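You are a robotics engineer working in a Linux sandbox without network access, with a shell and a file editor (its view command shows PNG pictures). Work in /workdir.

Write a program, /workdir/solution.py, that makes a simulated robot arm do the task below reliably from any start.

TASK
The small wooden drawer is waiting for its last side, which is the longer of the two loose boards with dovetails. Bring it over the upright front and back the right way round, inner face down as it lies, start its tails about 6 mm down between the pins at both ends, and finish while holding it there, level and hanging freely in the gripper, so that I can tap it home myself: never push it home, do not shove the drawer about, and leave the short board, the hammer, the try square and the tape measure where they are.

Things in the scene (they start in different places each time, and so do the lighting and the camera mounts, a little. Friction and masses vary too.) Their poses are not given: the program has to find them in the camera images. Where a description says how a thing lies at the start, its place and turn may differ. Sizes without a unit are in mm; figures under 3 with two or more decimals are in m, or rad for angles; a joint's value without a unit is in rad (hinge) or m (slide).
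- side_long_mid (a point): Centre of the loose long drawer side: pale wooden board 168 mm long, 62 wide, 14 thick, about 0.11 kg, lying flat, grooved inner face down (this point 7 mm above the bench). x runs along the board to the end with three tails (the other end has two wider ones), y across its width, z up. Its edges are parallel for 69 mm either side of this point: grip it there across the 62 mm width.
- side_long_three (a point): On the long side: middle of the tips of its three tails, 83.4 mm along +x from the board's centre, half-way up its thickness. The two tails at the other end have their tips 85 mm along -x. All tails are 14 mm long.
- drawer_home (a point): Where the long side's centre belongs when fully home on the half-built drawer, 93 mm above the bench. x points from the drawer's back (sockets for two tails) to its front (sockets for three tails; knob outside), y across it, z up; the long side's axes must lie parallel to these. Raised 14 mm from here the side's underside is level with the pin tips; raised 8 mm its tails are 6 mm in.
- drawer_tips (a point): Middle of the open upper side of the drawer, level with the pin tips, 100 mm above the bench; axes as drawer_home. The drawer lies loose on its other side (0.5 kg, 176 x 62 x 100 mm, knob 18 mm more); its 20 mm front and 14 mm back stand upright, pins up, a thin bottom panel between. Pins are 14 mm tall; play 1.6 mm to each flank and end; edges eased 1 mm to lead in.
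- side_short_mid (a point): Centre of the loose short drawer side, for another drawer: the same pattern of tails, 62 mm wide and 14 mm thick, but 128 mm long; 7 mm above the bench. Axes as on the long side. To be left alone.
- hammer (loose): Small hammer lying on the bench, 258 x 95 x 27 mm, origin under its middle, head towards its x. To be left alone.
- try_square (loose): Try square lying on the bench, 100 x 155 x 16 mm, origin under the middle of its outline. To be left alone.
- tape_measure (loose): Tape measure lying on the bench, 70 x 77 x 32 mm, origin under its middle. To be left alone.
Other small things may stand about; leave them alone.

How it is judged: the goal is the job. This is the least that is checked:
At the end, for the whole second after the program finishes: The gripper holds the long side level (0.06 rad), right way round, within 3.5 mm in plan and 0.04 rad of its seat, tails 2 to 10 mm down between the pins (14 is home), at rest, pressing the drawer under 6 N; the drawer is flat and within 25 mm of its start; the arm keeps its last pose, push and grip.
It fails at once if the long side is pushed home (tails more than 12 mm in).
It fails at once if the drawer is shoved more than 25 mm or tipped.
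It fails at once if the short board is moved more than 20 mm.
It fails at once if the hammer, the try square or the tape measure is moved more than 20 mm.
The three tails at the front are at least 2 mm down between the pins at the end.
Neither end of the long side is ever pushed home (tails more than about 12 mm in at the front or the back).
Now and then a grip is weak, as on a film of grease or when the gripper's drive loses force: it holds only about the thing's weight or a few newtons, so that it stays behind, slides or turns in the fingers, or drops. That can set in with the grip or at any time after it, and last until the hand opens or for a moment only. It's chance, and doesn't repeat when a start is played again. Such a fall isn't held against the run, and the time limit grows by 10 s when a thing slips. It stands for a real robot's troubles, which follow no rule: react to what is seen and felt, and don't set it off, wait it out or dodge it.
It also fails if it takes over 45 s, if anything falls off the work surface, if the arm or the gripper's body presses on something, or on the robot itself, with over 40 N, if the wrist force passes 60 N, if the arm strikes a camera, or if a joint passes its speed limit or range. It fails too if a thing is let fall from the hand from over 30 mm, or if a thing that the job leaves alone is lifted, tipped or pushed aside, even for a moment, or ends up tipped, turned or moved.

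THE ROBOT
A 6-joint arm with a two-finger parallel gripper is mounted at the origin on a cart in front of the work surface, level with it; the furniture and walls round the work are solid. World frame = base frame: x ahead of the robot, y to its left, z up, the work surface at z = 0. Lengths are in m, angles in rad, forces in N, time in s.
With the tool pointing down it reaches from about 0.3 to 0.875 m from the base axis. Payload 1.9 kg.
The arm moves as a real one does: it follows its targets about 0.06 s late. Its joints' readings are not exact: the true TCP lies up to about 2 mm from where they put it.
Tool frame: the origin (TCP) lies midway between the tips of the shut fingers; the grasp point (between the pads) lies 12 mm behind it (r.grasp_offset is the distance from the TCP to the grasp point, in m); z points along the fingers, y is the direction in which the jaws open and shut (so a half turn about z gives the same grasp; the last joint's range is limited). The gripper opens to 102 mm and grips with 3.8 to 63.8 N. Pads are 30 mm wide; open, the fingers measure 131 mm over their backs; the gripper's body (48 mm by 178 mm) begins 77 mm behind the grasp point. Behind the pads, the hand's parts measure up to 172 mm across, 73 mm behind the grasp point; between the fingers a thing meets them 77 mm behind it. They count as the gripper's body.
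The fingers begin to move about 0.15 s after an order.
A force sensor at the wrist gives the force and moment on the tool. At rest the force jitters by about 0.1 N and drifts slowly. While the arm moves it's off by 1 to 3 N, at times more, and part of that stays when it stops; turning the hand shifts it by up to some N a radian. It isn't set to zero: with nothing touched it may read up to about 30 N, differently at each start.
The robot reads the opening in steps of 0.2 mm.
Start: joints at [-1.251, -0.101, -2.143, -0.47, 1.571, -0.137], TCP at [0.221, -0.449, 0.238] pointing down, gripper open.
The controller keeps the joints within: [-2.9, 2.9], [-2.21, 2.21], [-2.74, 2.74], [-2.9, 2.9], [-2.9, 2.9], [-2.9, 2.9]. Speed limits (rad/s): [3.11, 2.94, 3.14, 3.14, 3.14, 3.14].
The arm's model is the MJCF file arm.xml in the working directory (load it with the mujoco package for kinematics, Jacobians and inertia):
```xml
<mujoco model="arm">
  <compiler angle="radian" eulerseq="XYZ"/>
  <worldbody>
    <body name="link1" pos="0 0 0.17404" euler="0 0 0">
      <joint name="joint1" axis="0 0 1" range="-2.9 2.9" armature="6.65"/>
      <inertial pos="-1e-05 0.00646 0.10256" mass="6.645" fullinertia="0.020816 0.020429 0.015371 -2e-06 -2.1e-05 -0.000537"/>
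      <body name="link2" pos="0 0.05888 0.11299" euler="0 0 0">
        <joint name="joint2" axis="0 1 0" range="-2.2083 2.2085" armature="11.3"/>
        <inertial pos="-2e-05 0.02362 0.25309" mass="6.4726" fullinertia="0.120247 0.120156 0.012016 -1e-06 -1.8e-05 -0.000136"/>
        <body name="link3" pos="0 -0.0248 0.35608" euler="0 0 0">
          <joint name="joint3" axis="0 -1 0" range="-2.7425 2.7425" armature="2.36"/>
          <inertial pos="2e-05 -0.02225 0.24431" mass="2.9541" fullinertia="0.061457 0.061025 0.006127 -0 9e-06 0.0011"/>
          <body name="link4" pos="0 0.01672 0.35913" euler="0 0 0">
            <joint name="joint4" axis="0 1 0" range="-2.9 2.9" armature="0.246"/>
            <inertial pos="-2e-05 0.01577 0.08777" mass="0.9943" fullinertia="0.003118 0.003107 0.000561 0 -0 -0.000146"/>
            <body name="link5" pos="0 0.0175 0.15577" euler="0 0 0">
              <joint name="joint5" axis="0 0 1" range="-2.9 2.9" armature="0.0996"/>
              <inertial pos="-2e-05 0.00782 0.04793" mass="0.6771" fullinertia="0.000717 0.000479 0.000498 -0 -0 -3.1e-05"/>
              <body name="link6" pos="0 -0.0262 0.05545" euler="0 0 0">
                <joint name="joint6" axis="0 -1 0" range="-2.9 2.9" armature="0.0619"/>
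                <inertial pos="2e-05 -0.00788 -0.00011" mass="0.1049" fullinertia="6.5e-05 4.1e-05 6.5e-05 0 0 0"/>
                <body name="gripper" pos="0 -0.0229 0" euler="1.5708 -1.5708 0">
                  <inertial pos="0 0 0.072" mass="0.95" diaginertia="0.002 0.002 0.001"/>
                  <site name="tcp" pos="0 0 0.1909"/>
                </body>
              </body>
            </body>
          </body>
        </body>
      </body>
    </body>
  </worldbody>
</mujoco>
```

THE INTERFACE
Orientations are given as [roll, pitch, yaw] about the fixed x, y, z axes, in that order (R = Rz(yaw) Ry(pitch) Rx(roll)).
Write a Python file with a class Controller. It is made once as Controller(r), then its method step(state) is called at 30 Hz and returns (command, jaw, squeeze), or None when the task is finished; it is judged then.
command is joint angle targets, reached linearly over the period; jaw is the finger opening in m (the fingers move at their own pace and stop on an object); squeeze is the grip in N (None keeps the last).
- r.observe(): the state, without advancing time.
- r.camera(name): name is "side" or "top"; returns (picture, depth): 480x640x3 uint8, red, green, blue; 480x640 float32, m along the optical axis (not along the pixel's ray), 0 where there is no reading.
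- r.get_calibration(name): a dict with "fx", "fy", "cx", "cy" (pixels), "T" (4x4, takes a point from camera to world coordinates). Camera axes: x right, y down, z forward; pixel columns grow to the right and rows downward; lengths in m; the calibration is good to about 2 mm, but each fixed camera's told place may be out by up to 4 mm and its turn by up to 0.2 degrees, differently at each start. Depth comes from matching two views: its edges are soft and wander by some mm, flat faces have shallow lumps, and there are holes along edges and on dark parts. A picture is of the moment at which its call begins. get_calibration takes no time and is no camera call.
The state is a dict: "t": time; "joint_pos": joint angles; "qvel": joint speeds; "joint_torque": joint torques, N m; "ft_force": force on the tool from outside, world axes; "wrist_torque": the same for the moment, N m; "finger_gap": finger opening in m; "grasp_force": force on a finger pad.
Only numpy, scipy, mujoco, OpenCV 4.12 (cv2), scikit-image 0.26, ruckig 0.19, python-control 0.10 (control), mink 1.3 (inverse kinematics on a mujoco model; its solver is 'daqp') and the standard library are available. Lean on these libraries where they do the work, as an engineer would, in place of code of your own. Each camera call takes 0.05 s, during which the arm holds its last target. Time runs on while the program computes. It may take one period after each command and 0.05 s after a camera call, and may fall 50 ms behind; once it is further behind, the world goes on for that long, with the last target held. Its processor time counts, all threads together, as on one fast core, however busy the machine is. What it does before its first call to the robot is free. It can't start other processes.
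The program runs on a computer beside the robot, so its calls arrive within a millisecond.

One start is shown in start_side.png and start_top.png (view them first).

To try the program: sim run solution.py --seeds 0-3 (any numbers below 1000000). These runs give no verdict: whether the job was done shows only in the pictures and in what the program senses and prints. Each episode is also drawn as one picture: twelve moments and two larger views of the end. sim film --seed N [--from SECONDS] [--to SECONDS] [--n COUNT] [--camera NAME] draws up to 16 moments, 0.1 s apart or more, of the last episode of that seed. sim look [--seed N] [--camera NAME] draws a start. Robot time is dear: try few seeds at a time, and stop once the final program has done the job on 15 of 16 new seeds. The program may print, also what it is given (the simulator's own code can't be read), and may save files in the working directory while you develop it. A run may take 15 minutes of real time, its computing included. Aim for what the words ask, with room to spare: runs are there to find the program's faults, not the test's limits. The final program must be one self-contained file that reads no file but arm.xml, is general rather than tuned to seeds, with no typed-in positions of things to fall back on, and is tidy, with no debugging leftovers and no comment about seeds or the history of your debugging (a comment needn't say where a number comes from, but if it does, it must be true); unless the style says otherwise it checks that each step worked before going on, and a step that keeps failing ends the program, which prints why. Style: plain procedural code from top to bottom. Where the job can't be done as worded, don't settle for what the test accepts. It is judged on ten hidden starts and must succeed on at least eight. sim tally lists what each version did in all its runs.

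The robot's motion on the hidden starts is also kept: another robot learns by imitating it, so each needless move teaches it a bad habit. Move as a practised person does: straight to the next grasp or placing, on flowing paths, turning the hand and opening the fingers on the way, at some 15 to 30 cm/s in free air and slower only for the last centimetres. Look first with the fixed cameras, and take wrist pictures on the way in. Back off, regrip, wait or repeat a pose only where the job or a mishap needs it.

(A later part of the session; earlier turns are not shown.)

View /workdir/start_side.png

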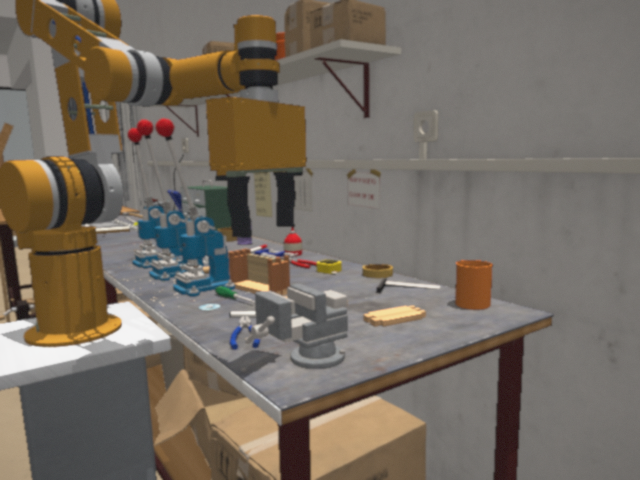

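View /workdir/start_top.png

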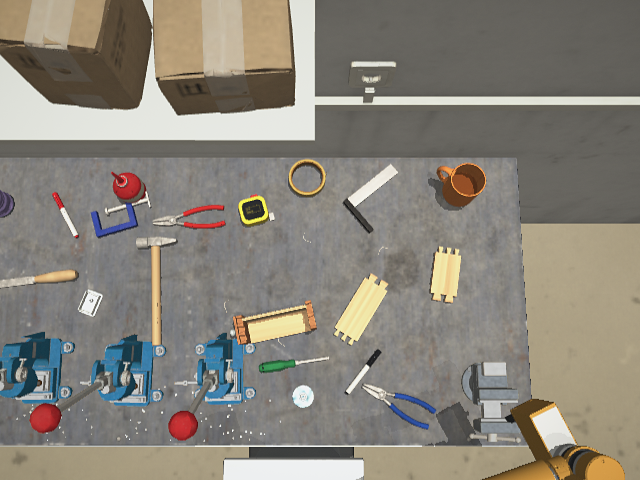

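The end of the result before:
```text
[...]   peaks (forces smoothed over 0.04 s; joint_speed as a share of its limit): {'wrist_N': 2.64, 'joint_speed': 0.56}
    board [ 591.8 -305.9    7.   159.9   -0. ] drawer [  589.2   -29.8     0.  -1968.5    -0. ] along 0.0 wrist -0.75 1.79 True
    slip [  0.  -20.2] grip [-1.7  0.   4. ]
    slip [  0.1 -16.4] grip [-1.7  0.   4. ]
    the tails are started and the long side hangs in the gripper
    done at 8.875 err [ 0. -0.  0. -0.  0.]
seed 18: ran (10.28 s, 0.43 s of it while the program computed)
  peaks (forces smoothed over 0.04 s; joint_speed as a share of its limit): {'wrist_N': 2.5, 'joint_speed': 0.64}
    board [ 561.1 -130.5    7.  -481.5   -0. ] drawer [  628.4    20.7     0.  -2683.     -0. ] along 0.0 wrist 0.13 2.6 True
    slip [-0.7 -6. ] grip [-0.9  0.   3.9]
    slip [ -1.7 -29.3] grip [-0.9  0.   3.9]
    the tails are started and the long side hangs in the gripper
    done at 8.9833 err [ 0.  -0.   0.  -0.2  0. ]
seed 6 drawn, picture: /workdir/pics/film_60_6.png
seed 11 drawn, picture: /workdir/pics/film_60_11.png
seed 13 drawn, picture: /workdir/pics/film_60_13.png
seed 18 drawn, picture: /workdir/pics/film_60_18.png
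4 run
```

```bash
cd /workdir; . ./f.sh; f i "('range',2.59)" 18; cat solution.py
```

```text
== ('range',2.59)
seed 18: ran (18.62 s, 0.4 s of it while the program computed)
  peaks (forces smoothed over 0.04 s; joint_speed as a share of its limit): {'wrist_N': 15.39, 'joint_speed': 0.63}
    board [ 561.1 -130.5    7.  -481.5   -0. ] drawer [  628.4    20.7     0.  -2683.     -0. ] along 0.0 wrist 0.13 2.6 False
    the wrist cannot make the whole turn; turning the board on the bench first
    board [ 561.1 -130.5    7.  -101.5   -0. ] drawer [  628.4    20.7     0.  -2683.     -0. ] along 0.0 wrist -0.25 2.6 False
    board [ 561.1 -130.5    7.  -861.5   -0. ] drawer [  628.4    20.7     0.  -2683.     -0. ] along 0.0 wrist 0.51 2.6 False
    board [ 561.1 -130.5    7.   218.5   -0. ] drawer [  628.4    20.7     0.  -2683.     -0. ] along 0.0 wrist 2.57 -0.54 True
    board [ 562.3 -130.3    7.   227.6   -0. ] drawer [  629.2    21.      0.  -2675.9    -0. ] along -0.01 wrist 2.55 -0.55 True
    slip [ 1.5 -7.2] grip [-10.    0.    3.8]
    slip [  0.1 -23.3] grip [-10.    0.    3.8]
    the tails are started and the long side hangs in the gripper
    done at 17.3167 err [ 0.  0.  0.  0. -0.]
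seed 18 drawn, picture: /workdir/pics/film_61_18.png
1 run
"""Start the long drawer side in its dovetails and hold it there.

The top camera finds the drawer and the board by fitting drawn models of them
to its picture. The hand is fitted the same way, at the grasp and above the
drawer, which cancels the errors of the camera's mount and of the arm. The side
camera shows whether the board has moved in the fingers. The last millimetres
are guarded by the wrist force.

A pose is (x, y, z, yaw, pitch). The hand's frame sits at the TCP with z up,
x along the gripped board and y along the jaws.
"""
from types import SimpleNamespace

import cv2
import mink
import mujoco
import numpy as np
import ruckig
from scipy.spatial.transform import Rotation

MM = 1e-3
DT = 1 / 30

WIDTH = 62 * MM         # of the board
HALF_THICK = 7 * MM
TIPS = 100 * MM         # height of the pin tips
DEPTH = 6 * MM          # how far the tails are started
HOVER = 25 * MM         # gap above the pin tips for the last look
BITE = 4 * MM           # fingertips below the board's mid-plane
OPEN, SHUT = 86 * MM, 40 * MM
SQUEEZE = 40.0
WEAK = 3.0              # pad force too low to trust with the board

FAST, SLOW, CREEP = 0.28, 0.045, 0.012
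BUMP, TOUCH = 15.0, 2.5  # forces that stop a fast and a slow move
CRUISE = 0.15           # fingertip height for crossing the bench
WRIST_RANGE = 2.85
ARM_OFFSET = 0.0683     # the arm's plane lies this far to the left of the base axis
SLIP_NOISE = np.array([2.2 * MM, 0.027])  # side-camera readings (up, pitch) below this mean nothing
ATTEMPTS = 4

cv2.setNumThreads(1)


class Mishap(Exception):
    """A step went wrong; the job is taken up again from a fresh look."""


class Stuck(Exception):
    """The job cannot go on."""


# ---------------------------------------------------------------- geometry

def frame(x=0.0, y=0.0, z=0.0, yaw=0.0, pitch=0.0, roll=0.0):
    T = np.eye(4)
    T[:3, :3] = Rotation.from_euler("xyz", [roll, pitch, yaw]).as_matrix()
    T[:3, 3] = x, y, z
    return T


def pose_of(T, near_yaw):
    yaw = np.arctan2(T[1, 0], T[0, 0])
    yaw += 2 * np.pi * round((near_yaw - yaw) / (2 * np.pi))
    return np.array([*T[:3, 3], yaw, -np.arcsin(T[2, 0])])


def at_height(pose, z):
    return np.array([pose[0], pose[1], z, pose[3], pose[4]])


def to_world(T, points):
    return points @ T[:3, :3].T + T[:3, 3]


def to_local(T, points):
    return (points - T[:3, 3]) @ T[:3, :3]


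# ---------------------------------------------------------------- models (mm)

def quad(x0, x1, a0, b0, a1=None, b1=None):
    """Outline that spans y = a0..b0 at x0 and y = a1..b1 at x1."""
    a1, b1 = (a0, b0) if a1 is None else (a1, b1)
    return np.array([[x0, a0], [x1, a1], [x1, b1], [x0, b0]]) * MM


def teeth(x0, x1, ys0, ys1):
    return [quad(x0, x1, *ys0[i:i + 2], *ys1[i:i + 2]) for i in range(0, len(ys0), 2)]


def flanks(centres, width):
    return [y + side * width / 2 for y in centres for side in (-1, 1)]


def solid(layers, plain=False):
    """Faces of a stack of (z0, z1, outlines per material), listed from the bottom.

    Faces of one material that look the same way share a shade; a plain solid has only one.
    """
    faces = []
    for level, (z0, z1, materials) in enumerate(layers):
        z0, z1 = z0 * MM, z1 * MM
        for material, outlines in enumerate(materials):
            for outline in outlines:
                faces.append((np.c_[outline, [z1] * 4], [0, 0, 1], 1 + 5 * material, 2 * level + 1))
                for a, b in zip(outline, np.roll(outline, -1, 0)):
                    normal = [b[1] - a[1], a[0] - b[0], 0]
                    facing = round(np.arctan2(normal[1], normal[0]) / (np.pi / 2)) % 4
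                    wall = [[*a, z0], [*b, z0], [*b, z1], [*a, z1]]
                    faces.append((wall, normal, 2 + 5 * material + facing, 2 * level))
    corners, normals, shades, order = map(np.array, zip(*faces))
    return SimpleNamespace(corners=corners, normals=normals, order=order,
                           shades=np.ones_like(shades) if plain else shades)


THREE, TWO = (-19.3, 0, 19.3), (-14.5, 14.5)
BOARD_PLAN = ([quad(-69.4, 69.4, -31, 31)]
              + teeth(69.4, 83.4, flanks(THREE, 6.3), flanks(THREE, 11.2))
              + teeth(-85, -69.4, flanks(TWO, 20.2), flanks(TWO, 15)))
ENDS = [quad(-85, -71, -31, 31), quad(71, 91, -31, 31)]
PANEL = [quad(-71, 71, -24, -18)]
PINS = (teeth(-85, -71, [-31, *flanks(TWO, 23.4), 31], [-31, *flanks(TWO, 18.4), 31])
        + teeth(71, 85, [-31, *flanks(THREE, 9.8), 31], [-31, *flanks(THREE, 14.4), 31])
        + [quad(85, 91, -31, 31)])

BOARD = solid([(-7, 7, [BOARD_PLAN])])
PLAIN_BOARD = solid([(-7, 7, [BOARD_PLAN])], plain=True)
DRAWER = solid([(0, 14, [[quad(-71, 71, -31, 31)], ENDS]), (14, 86, [[], ENDS, PANEL]),
                (86, 88, [[], [], PANEL]), (86, 100, [[], PINS])])
HAND = solid([(94.7, 189, [[quad(-24, 24, -89, 89)]]),
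              (189, 189, [[], [quad(-22, 22, -83.5, 83.5)]])])
FINGER = solid([(-2, 80, [[quad(-15, 15, 31, 44)]])], plain=True)


# ---------------------------------------------------------------- pictures

def take_picture(robot, name):
    """A picture, and where the joints put the hand at that moment."""
    q = robot.r.observe()["joint_pos"]
    rgb, depth = robot.r.camera(name)
    return SimpleNamespace(rgb=np.float32(rgb), depth=cv2.medianBlur(depth, 3), cal=robot.cal[name],
                           hand=hand_frame(q))


def cloud(picture, win=np.s_[:, :]):
    """The world point of each pixel; NaN where there is no depth."""
    cal, depth = picture.cal, picture.depth[win]
    v, u = (index[win] for index in np.indices(picture.depth.shape, np.float32))
    rays = np.dstack([(u - cal["cx"]) / cal["fx"], (v - cal["cy"]) / cal["fy"], np.ones_like(u)])
    return to_world(cal["T"], rays * np.where(depth > 0, depth, np.nan)[..., None])


def chroma(rgb):
    """Colour without brightness, in which the grey bench and its shadows vanish."""
    return rgb @ np.float32([[1, 0, -1], [0.5, -1, 0.5]]).T / 20


def yellowness(rgb):
    return np.clip(rgb[..., :2].min(2) - rgb[..., 2], 0, None)[..., None] / 12


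def woodiness(rgb):
    """Yellowness relative to brightness: the same for wood in light and in shade."""
    return 400 * yellowness(rgb) / (rgb.sum(2, keepdims=True) + 60)


def grow(mask, pixels):
    return cv2.dilate(np.uint8(mask), np.ones((2 * pixels + 1,) * 2, np.uint8)) > 0


def project(points, cal):
    p = to_local(cal["T"], points)
    return p[..., :2] / p[..., 2:] * [cal["fx"], cal["fy"]] + [cal["cx"], cal["cy"]]


def window(shape, T, cal, margin):
    uv = project(to_world(T, shape.corners.reshape(-1, 3)), cal).astype(int)
    u0, v0 = np.clip(uv.min(0) - margin, 0, [630, 470])
    u1, v1 = np.clip(uv.max(0) + margin, [u0 + 10, v0 + 10], [640, 480])
    return np.s_[v0:v1, u0:u1]


def draw(shape, T, cal, win, fine=5):
    """Each pixel's share of each of the shape's shades; shade 0 is the background."""
    rows, cols = win[0].stop - win[0].start, win[1].stop - win[1].start
    corners = to_world(T, shape.corners)
    sight = cal["T"][:3, 3] - corners.mean(1)
    facing = np.sum(sight * (shape.normals @ T[:3, :3].T), 1) > 0
    uv = (project(corners, cal) - [win[1].start, win[0].start] + 0.5) * fine - 0.5
    uv = np.round(16 * uv).astype(np.int32)
    canvas = np.zeros((rows * fine, cols * fine), np.uint8)
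    for i in np.lexsort((-np.linalg.norm(sight, axis=1), shape.order)):
        if facing[i]:
            cv2.fillConvexPoly(canvas, uv[i], int(shape.shades[i]), shift=4)
    count = shape.shades.max() + 1
    pixel = (np.arange(rows * fine)[:, None] // fine * cols + np.arange(cols * fine) // fine) * count
    tally = np.bincount((pixel + canvas).ravel(), minlength=rows * cols * count)
    return np.float32(tally.reshape(rows, cols, count)) / fine ** 2


def silhouette(shape, T, cal):
    mask = np.zeros((480, 640), bool)
    win = window(shape, T, cal, 3)
    mask[win] = draw(shape, T, cal, win)[..., 0] < 0.7
    return mask


def fit(shape, place, steps, image, cal, hidden=None, lens=0.0, prior=0.0):
    """Find the p for which the shape, drawn at place(p), best matches the image.

    Robust Gauss-Newton from p = 0, from blurred to sharp, with the colours of
    the shades solved for on the way. steps are changes of p worth about a third
    of a pixel, lens is the camera's blur in pixels, prior pulls p towards 0.
    Returns p and the misfit.
    """
    steps = np.array(steps)
    p = np.zeros(len(steps))
    win = window(shape, place(p), cal, 9)
    clear = np.ones(image[win].shape[:2], bool) if hidden is None else ~hidden[win]

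    def shares_at(at):
        shares = draw(shape, place(at), cal, win)
        return cv2.GaussianBlur(shares, (0, 0), lens) if lens else shares

    def soften(layers):
        return cv2.GaussianBlur(np.float32(layers * clear[..., None]), (0, 0), blur).reshape(clear.size, -1)

    trust = 1.0
    for blur in (2, 2, 1.2, 0.7, 0.7, 0.7, 0.7):
        shares = shares_at(p)
        near = (grow(shares[..., 0] < 0.5, 4) & clear).ravel()
        A, seen = soften(shares), soften(image[win])
        weighted = A * (trust * near)[:, None]
        colours = np.linalg.solve(weighted.T @ A + 0.01 * np.eye(A.shape[1]), weighted.T @ seen)
        error = seen - A @ colours
        trust = 1 / (1 + np.sum(error ** 2, 1))
        J = np.stack([soften((shares_at(p + d) - shares_at(p - d)) @ colours).ravel() / 2
                      for d in np.diag(steps)], 1)
        weighted = J * np.repeat(trust * near, error.shape[1])[:, None]
        p += steps * np.linalg.solve(weighted.T @ J + (prior + 1e-3) * np.eye(len(p)),
                                     weighted.T @ error.ravel() - prior * p / steps)
    return p, -np.log(trust[near]).mean() if near.any() else np.inf


def fit_in_plan(shape, T, picture, hidden=None):
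    """Slide and turn a shape to where the top camera shows it: (dx, dy, dyaw), frame, misfit."""
    def place(p):
        return frame(*(T[:3, 3] + [p[0], p[1], 0]), p[2]) @ frame(*-T[:3, 3]) @ T

    p, misfit = fit(shape, place, [0.7 * MM, 0.7 * MM, 0.008], chroma(picture.rgb), picture.cal, hidden)
    return p, place(p), misfit


def search_plan(points, plan, turn):
    """Best (score, x, y, yaw) of a plan among points seen from above; a full match scores 1."""
    cell, half, corner = 4 * MM, 26, np.array([0.1, -0.75])
    grid = np.zeros((375, 225), np.float32)
    ij = np.round((points[:, :2] - corner) / cell).astype(int)
    ij = ij[np.all((ij >= 0) & (ij < grid.shape[::-1]), 1)]
    grid[ij[:, 1], ij[:, 0]] = 1
    matches = []
    for yaw in np.arange(0, turn, np.pi / 36):
        canvas = np.zeros((4 * (2 * half + 1),) * 2, np.uint8)
        for outline in plan:
            uv = (outline @ frame(yaw=yaw)[:2, :2].T / cell + half + 0.5) * 4 - 0.5
            cv2.fillConvexPoly(canvas, np.round(uv).astype(np.int32), 1)
        inside = cv2.resize(np.float32(canvas), (2 * half + 1,) * 2, interpolation=cv2.INTER_AREA)
        around = grow(inside > 0, 3) & ~grow(inside > 0.5, 1)
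        template = np.float32(inside / inside.sum() - 0.4 * around / around.sum())
        _, score, _, where = cv2.minMaxLoc(cv2.matchTemplate(grid, template, cv2.TM_CCORR))
        matches.append((score, *(corner + cell * (np.array(where) + half)), yaw))
    return max(matches)


def fit_plane(points):
    """(a, b, c) of z = a x + b y + c, disregarding points that stand out from it."""
    A, z = np.c_[points[:, :2], np.ones(len(points))], points[:, 2]
    close = np.ones(len(z), bool)
    for _ in range(5):
        plane = np.linalg.lstsq(A[close], z[close])[0]
        off = abs(z - A @ plane)
        close = off <= 3 * np.median(off)
    return plane


def within_reach(points):
    return (points[:, 2] > -0.03) & (points[:, 2] < 0.25) & (np.hypot(points[:, 0], points[:, 1]) < 0.9)


def level_camera(picture):
    """Tilt the camera's calibration until it shows the bench level."""
    points = cloud(picture, np.s_[::3, ::3]).reshape(-1, 3)
    rise_x, rise_y, _ = fit_plane(points[within_reach(points) & (points[:, 2] < 0.02)])
    T = picture.cal["T"].copy()
    T[:3, :3] = frame(pitch=rise_x, roll=-rise_y)[:3, :3] @ T[:3, :3]
    picture.cal["T"] = T


def survey(picture):
    """The points within reach, with the depth's offset removed, and those that look like wood."""
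    points = cloud(picture).reshape(-1, 3)
    keep = within_reach(points)
    points, (red, green, blue) = points[keep], picture.rgb.reshape(-1, 3)[keep].T
    bench = np.median(points[points[:, 2] < 0.03, 2])
    sight = points - picture.cal["T"][:3, 3]
    points = points - sight * bench / sight[:, 2:]
    wooden = (red - blue > 0.2 * red) & (green > blue) & (points[:, 2] > 0.005) & (points[:, 2] < 0.14)
    return points, points[wooden]


def find_drawer(picture, wood):
    """Frame on the bench under the long side's seat, as the top camera sees it."""
    score, x, y, yaw = search_plan(wood[wood[:, 2] > 0.075], ENDS + PANEL, 2 * np.pi)
    _, drawer, misfit = fit_in_plan(DRAWER, frame(x, y, 0, yaw), picture)
    if score < 0.55 or misfit > 0.45:
        raise Stuck("the drawer is not to be seen")
    return drawer


def find_board(picture, wood, drawer):
    """Frame of the long side as the top camera sees it, or None."""
    x, y, z = to_local(drawer, wood).T
    loose = wood[~((abs(x - 0.003) < 0.092) & (abs(y) < 0.036) & (z < 0.07))]
    score, x, y, yaw = search_plan(loose, BOARD_PLAN, np.pi)
    if score < 0.86:
        return None

    face = to_local(frame(x, y, 0, yaw), loose)
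    rise_x, rise_y, top = fit_plane(face[(abs(face[:, 0]) < 0.062) & (abs(face[:, 1]) < 0.023)])
    if top < 2.6 * HALF_THICK and abs(rise_x) < 0.05:
        rise_x, rise_y, top = 0.0, 0.0, 2 * HALF_THICK
    if abs(rise_x) > 0.5 or abs(rise_y) > 0.3:
        raise Stuck("the long side lies too steeply to be gripped from above")
< truncated lines 350-440 >
...rk = [speed], [12 * speed]
    wish.max_acceleration, wish.min_acceleration = [0.8], [-0.5]
    ruckig.Ruckig(1).calculate(wish, plan)
    times = np.linspace(0, plan.duration, max(round(plan.duration / DT), 1) + 1)[1:]
    along = [plan.at_time(time)[0][0] for time in times]
    return np.stack([np.interp(along, arc, column) for column in line.T], 1)


def tick(robot, pose, precise=False):
    """Command a pose for one period. Precise ticks trim away what the joints fall short by."""
    due = (robot.pose + robot.previous) / 2
    robot.previous, robot.pose = robot.pose, np.array(pose)
    robot.q = joints_for(robot.pose + robot.trim, robot.q)
    robot.state = yield robot.q, robot.jaw, SQUEEZE
    robot.actual = pose_of(hand_frame(robot.state["joint_pos"]), robot.pose[3])
    robot.forces = robot.forces[-3:] + [robot.state["ft_force"]]
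    if precise:
        robot.trim[:3] = np.clip(robot.trim + 0.1 * (due - robot.actual), -3 * MM, 3 * MM)[:3]
    else:
        robot.trim *= 0.9
    if robot.holding and robot.state["finger_gap"] < WIDTH - 4 * MM:
        robot.holding = False
        raise Mishap("the board slid out of the fingers")


def felt(robot, samples=4):
    return np.mean(robot.forces[-samples:], 0)


def hold(robot, ticks, precise=False):
    for _ in range(ticks):
        yield from tick(robot, robot.pose, precise)


def follow(robot, path, limit, unloaded, precise=False):
    """Follow a path until the force has changed by limit; returns whether it got to the end."""
    for pose in path:
        yield from tick(robot, pose, precise)
        if np.linalg.norm(felt(robot, 2) - unloaded) > limit:
            robot.previous = robot.pose = robot.actual
            return False
    return True


def travel(robot, points, speed=FAST, leave=0.0, cut=0.09):
    """Move through free air."""
    path = timed_path([robot.pose, *points], speed, leave=leave, cut=cut)
    if not (yield from follow(robot, path, BUMP, felt(robot))):
        raise Mishap("the hand bumped into something")


def brake(robot):
    stride = robot.pose - robot.previous
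    for share in np.linspace(1, 0, 7)[1:-1]:
        yield from tick(robot, robot.pose + share * stride)


# ---------------------------------------------------------------- the job

def first_look(robot):
    picture = take_picture(robot, "top")
    level_camera(picture)
    points, wood = survey(picture)
    drawer = find_drawer(picture, wood)
    board = find_board(picture, wood, drawer)
    if board is None:
        raise Stuck("the long side is not to be seen")
    robot.skew = measure_skew(picture, robot.skew)
    return drawer, board, points


def look_again(robot, drawer):
    """Draw back towards the start until the top camera sees the board."""
    for _ in range(3):
        way_out = (robot.start - robot.pose) * [1, 1, 0, 0, 1]
        share = min(1, 0.25 / (np.linalg.norm(way_out[:2]) + MM))
        aside = at_height(robot.pose + share * way_out, robot.start[2])
        aside[3] += wrist_angle(aside) - wrist_angle(robot.pose)
        yield from travel(robot, [at_height(robot.pose, robot.start[2]), aside])
        picture = take_picture(robot, "top")
        points, wood = survey(picture)
        board = find_board(picture, wood, drawer)
        if board is not None:
            hidden = grow(silhouette(BOARD, board, picture.cal) | (cloud(picture)[..., 2] > 0.2), 3)
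            _, moved, misfit = fit_in_plan(DRAWER, drawer, picture, hidden)
            return moved if misfit < 0.45 else drawer, board, points
    raise Stuck("the long side is hidden, or does not lie on its face")


def wrist_angle(pose):
    """The last joint's angle with the hand pointing down."""
    x, y, _, yaw, _ = pose
    return np.arctan2(y, x) - np.arcsin(ARM_OFFSET / np.hypot(x, y)) - yaw


def grip_place(board, points):
    """The place along the board, nearest its middle, with room for the fingers and the hand."""
    for along in np.array([0, 10, -10, 20, -20, 30, -30, 45, -45]) * MM:
        x, y, z = to_local(board @ frame(along, 0, -BITE), points).T
        fingers = (abs(x) < 0.019) & (abs(y) > OPEN / 2 - 0.003) & (abs(y) < OPEN / 2 + 0.016) & (z > 0.006)
        body = (abs(x) < 0.028) & (abs(y) < 0.093) & (z > 0.083)
        if np.sum(fingers | body) < 8:
            return along
    raise Stuck("there is no room for the fingers beside the long side")


def plan_grasp(robot, board, drawer, along):
    """Of the two ways round for the hand, the one that reaches the seat with the least turning."""
    plans = []
    for half_turn in (0, np.pi):
        grasp, place = (pose_of(T @ frame(along, 0, -BITE, half_turn), 0) - robot.skew for T in (board, drawer))
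        for pose in (grasp, place):
            pose[3] += 2 * np.pi * round(wrist_angle(pose) / (2 * np.pi))
        if abs(wrist_angle(grasp)) < WRIST_RANGE:
            plans.append(SimpleNamespace(
                grasp=grasp, half_turn=half_turn, seat_yaw=place[3], reaches=abs(wrist_angle(place)) < WRIST_RANGE,
                turning=abs(place[3] - grasp[3]) + 0.7 * abs(grasp[3] - robot.pose[3])))
    return min(plans, key=lambda plan: (not plan.reaches, plan.turning))


def plan_turn(robot, board, drawer, along, points):
    """A small turn of the board on the bench, into free room, after which the last joint's range will do."""
    x, y, _ = to_local(board, points).T
    others = points[((abs(x) > 0.092) | (abs(y) > 0.038)) & (points[:, 2] > 0.009)]
    for turn in (0.38, -0.38, 0.7, -0.7):
        turned = board @ frame(along, yaw=turn) @ frame(-along)
        x, y, _ = to_local(turned, others).T
        covered = ((abs(x) < 0.09) & (abs(y) < 0.036)) | ((abs(x - along) < 0.019) & (abs(y) < OPEN / 2 + 0.016))
        if covered.sum() < 8 and plan_grasp(robot, turned, drawer, along).reaches:
            return turn
    raise Stuck("the wrist cannot turn far enough, and there is no room to turn the board on the bench")


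def await_grip(robot):
    """Whether the closing fingers come to press firmly on something as wide as the board."""
    for _ in range(18):
        yield from hold(robot, 1, robot.state["grasp_force"] < 1)
        if robot.state["grasp_force"] > SQUEEZE / 2 and abs(robot.state["finger_gap"] - WIDTH) < 1.5 * MM:
            return True
    return False


def pick(robot, board, plan):
    """Grip the board; returns its frame in the hand."""
    grasp = plan.grasp
    above = at_height(grasp, grasp[2] + 14 * MM)
    yield from travel(robot, [at_height(grasp, max(0.19, grasp[2] + 0.08)), above], leave=SLOW)
    yield from follow(robot, timed_path([above, grasp], SLOW, enter=SLOW), 3 * TOUCH, felt(robot), True)
    if robot.pose[2] > grasp[2] + 4 * MM:
        raise Mishap("the fingers landed on something")

    robot.jaw = SHUT
    yield from hold(robot, 1, True)
    robot.skew = measure_skew(take_picture(robot, "top"), robot.skew)
    if not (yield from await_grip(robot)):
        print("the grip is not firm; closing the fingers afresh")
        robot.jaw = OPEN
        yield from hold(robot, 9)
        robot.jaw = SHUT
        if not (yield from await_grip(robot)):
            raise Mishap("the fingers get no firm grip across the board")
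    robot.holding = True
    along, _, up = to_local(frame(*(robot.actual + robot.skew)), board[:3, 3])
    return frame(along, 0, up, plan.half_turn)


def hand_pose_for(robot, drawer, grip, depth, near_yaw):
    """The hand's pose that has the board level over its seat with the tails in by depth."""
    board = drawer @ frame(z=TIPS + HALF_THICK - depth)
    return pose_of(board @ np.linalg.inv(grip), near_yaw) - robot.skew


def carry(robot, drawer, grip, seat_yaw):
    """Lift the board and bring it over the drawer, rising more steeply the nearer the drawer is."""
    hover = hand_pose_for(robot, drawer, grip, -HOVER, seat_yaw)
    distance = np.linalg.norm(hover[:2] - robot.pose[:2])
    crest = at_height(robot.pose, CRUISE if distance > 0.01 else hover[2])
    yield from travel(robot, [crest, hover], cut=np.clip(distance - 0.14, 0.03, 0.09))


def check_grip(robot, drawer, grip):
    """Look at the board in the hand; returns its frame there, allowing for a slight slip."""
    slip = measure_slip(robot, grip, drawer)
    if robot.alarm is not None and np.all(abs(slip - robot.alarm) < SLIP_NOISE / 3):
        return grip  # the same reading after a regrip comes from the view, not from a slip
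    if np.any(abs(slip) > 2 * SLIP_NOISE):
        robot.alarm = slip
        raise Mishap(f"the board has slid {slip[0] / MM:.0f} mm and turned {slip[1]:.2f} rad in the fingers")
    up, pitch = slip - np.clip(slip, -SLIP_NOISE, SLIP_NOISE)
    return grip @ frame(0, 0, up, 0, pitch)


def check_squeeze(robot):
    if robot.state["grasp_force"] < WEAK:
        raise Mishap("the grip has gone weak")


def give_way(robot, push, unloaded):
    """Shift sideways a little in the direction the pins push; returns the shift."""
    shift = np.r_[0.7 * MM * push[:2] / np.linalg.norm(push[:2]), 0, 0, 0]
    yield from follow(robot, timed_path([robot.pose, robot.pose + shift], CREEP), BUMP, unloaded, True)
    yield from hold(robot, 3, True)
    return shift


def start_tails(robot, drawer, grip, unloaded):
    """Lower the tails between the pins: give way on an eased edge, and from a pin's tip try just beside."""
    beside = [(0, 0), (1, 0), (-1, 0), (0, 1), (0, -1), (1, 1), (-1, 1), (-1, -1), (1, -1), (2, 0), (-2, 0)]
    for dx, dy in 2.8 * MM * np.array(beside):
        goal = hand_pose_for(robot, drawer @ frame(dx, dy), grip, DEPTH, robot.pose[3])
        brink = at_height(goal, goal[2] + DEPTH + 3 * MM)
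        speed = CREEP if robot.pose[2] > brink[2] + 5 * MM else 0.0
        corner = at_height(goal, (robot.pose[2] + brink[2]) / 2) if speed else at_height(robot.pose, brink[2])
        yield from travel(robot, [corner, brink], SLOW, leave=speed)
        for _ in range(3):
            path = timed_path([robot.pose, goal], CREEP, enter=speed)
            if (yield from follow(robot, path, TOUCH, unloaded, True)):
                yield from hold(robot, 5, True)
                return
            push, speed = felt(robot, 2) - unloaded, 0.0
            print(f"the tails touched {(goal[2] + DEPTH - robot.pose[2]) / MM:.1f} mm in")
            if np.linalg.norm(push[:2]) < 0.4 * push[2]:
                break
            goal += yield from give_way(robot, push, unloaded)
    raise Mishap("the tails would not go between the pins")


def hangs_free(robot, unloaded):
    """Ease off any rubbing flank; returns whether the drawer carries none of the board."""
    for _ in range(2):
        push = felt(robot) - unloaded
        if np.linalg.norm(push[:2]) > 1.5:
            yield from give_way(robot, push, unloaded)
    push = felt(robot) - unloaded
    return push[2] < 1.0 and np.linalg.norm(push) < 3.0


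def seat(robot, drawer, grip):
    """From above the drawer to the tails started and the board hanging free."""
    robot.skew = measure_skew(take_picture(robot, "top"), robot.skew)
    # Between the pins the board is partly hidden: only a gross slip shows, and a look from above overrules it.
    for gross in (3.5 * SLIP_NOISE, np.inf, np.inf):
        grip = check_grip(robot, drawer, grip)
        yield from hold(robot, 3)
        check_squeeze(robot)
        unloaded = felt(robot, 3)
        yield from start_tails(robot, drawer, grip, unloaded)
        if (yield from hangs_free(robot, unloaded)) and np.all(abs(measure_slip(robot, grip, drawer)) < gross):
            yield from hold(robot, 1)
            check_squeeze(robot)
            return
        print("the board does not hang as it should; lifting it for another look")
        yield from travel(robot, [at_height(robot.pose, robot.pose[2] + DEPTH + HOVER)], 2 * SLOW)
    raise Mishap("the board will not hang free between the pins")


def put_down(robot, spot, height):
    """Take the board to spot by way of the given height, lay it down and let go."""
    above = at_height(spot, spot[2] + 0.025)
    yield from travel(robot, [at_height(robot.pose, height), at_height(spot, height), above],
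                      leave=SLOW, cut=min(0.06, height / 3))
    yield from follow(robot, timed_path([above, spot], SLOW, enter=SLOW), 4 * TOUCH, felt(robot))
    yield from let_go(robot)


def let_go(robot):
    robot.holding, robot.jaw = False, OPEN
    yield from hold(robot, 8)


def free_hand(robot, spot):
    """After a mishap: stop, and open the hand, first taking the board back to spot if it is still held."""
    try:
        yield from brake(robot)
        if robot.holding:
            yield from put_down(robot, spot, CRUISE + 0.03)
            return
    except Mishap as mishap:
        if robot.holding:
            raise Stuck(f"{mishap} while taking the board back")
        yield from brake(robot)
    yield from let_go(robot)


def job(r):
    state = r.observe()
    q = state["joint_pos"]
    start = pose_of(hand_frame(q), q[0] - q[5])
    robot = SimpleNamespace(
        r=r, cal={name: dict(r.get_calibration(name)) for name in ("top", "side")},
        state=state, forces=[state["ft_force"]], actual=start,  # as sensed
        q=q, pose=start, previous=start, jaw=OPEN,              # as commanded
        start=start, trim=np.zeros(5), skew=np.zeros(5), holding=False, alarm=None)

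    drawer, board, points = first_look(robot)
    spot = None
    for attempt in range(ATTEMPTS):
        try:
            if attempt:
                drawer, board, points = yield from look_again(robot, drawer)
            along = grip_place(board, points)
            plan = plan_grasp(robot, board, drawer, along)
            if spot is None or plan.grasp[2] < HALF_THICK:
                spot = plan.grasp
            if not plan.reaches:
                print("the wrist cannot make the whole turn; turning the board on the bench first")
                turn = plan_turn(robot, board, drawer, along, points)
                yield from pick(robot, board, plan)
                yield from put_down(robot, plan.grasp + [0, 0, 0, turn, 0], plan.grasp[2] + 0.05)
                continue
            grip = yield from pick(robot, board, plan)
            yield from carry(robot, drawer, grip, plan.seat_yaw)
            yield from seat(robot, drawer, grip)
            print("the tails are started and the long side hangs in the gripper")
            return
        except Mishap as mishap:
            print(f"{robot.state['t']:.1f} s: {mishap}")
            yield from free_hand(robot, spot)
    raise Stuck(f"{ATTEMPTS} attempts have failed")


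class Controller:
    def __init__(self, r):
        self.job = job(r)
        self.started = False

    def step(self, state):
        try:
            command = self.job.send(state if self.started else None)
        except StopIteration:
            return None
        except Stuck as reason:
            print(f"giving up: {reason}")
            return None
        self.started = True
        return command
```

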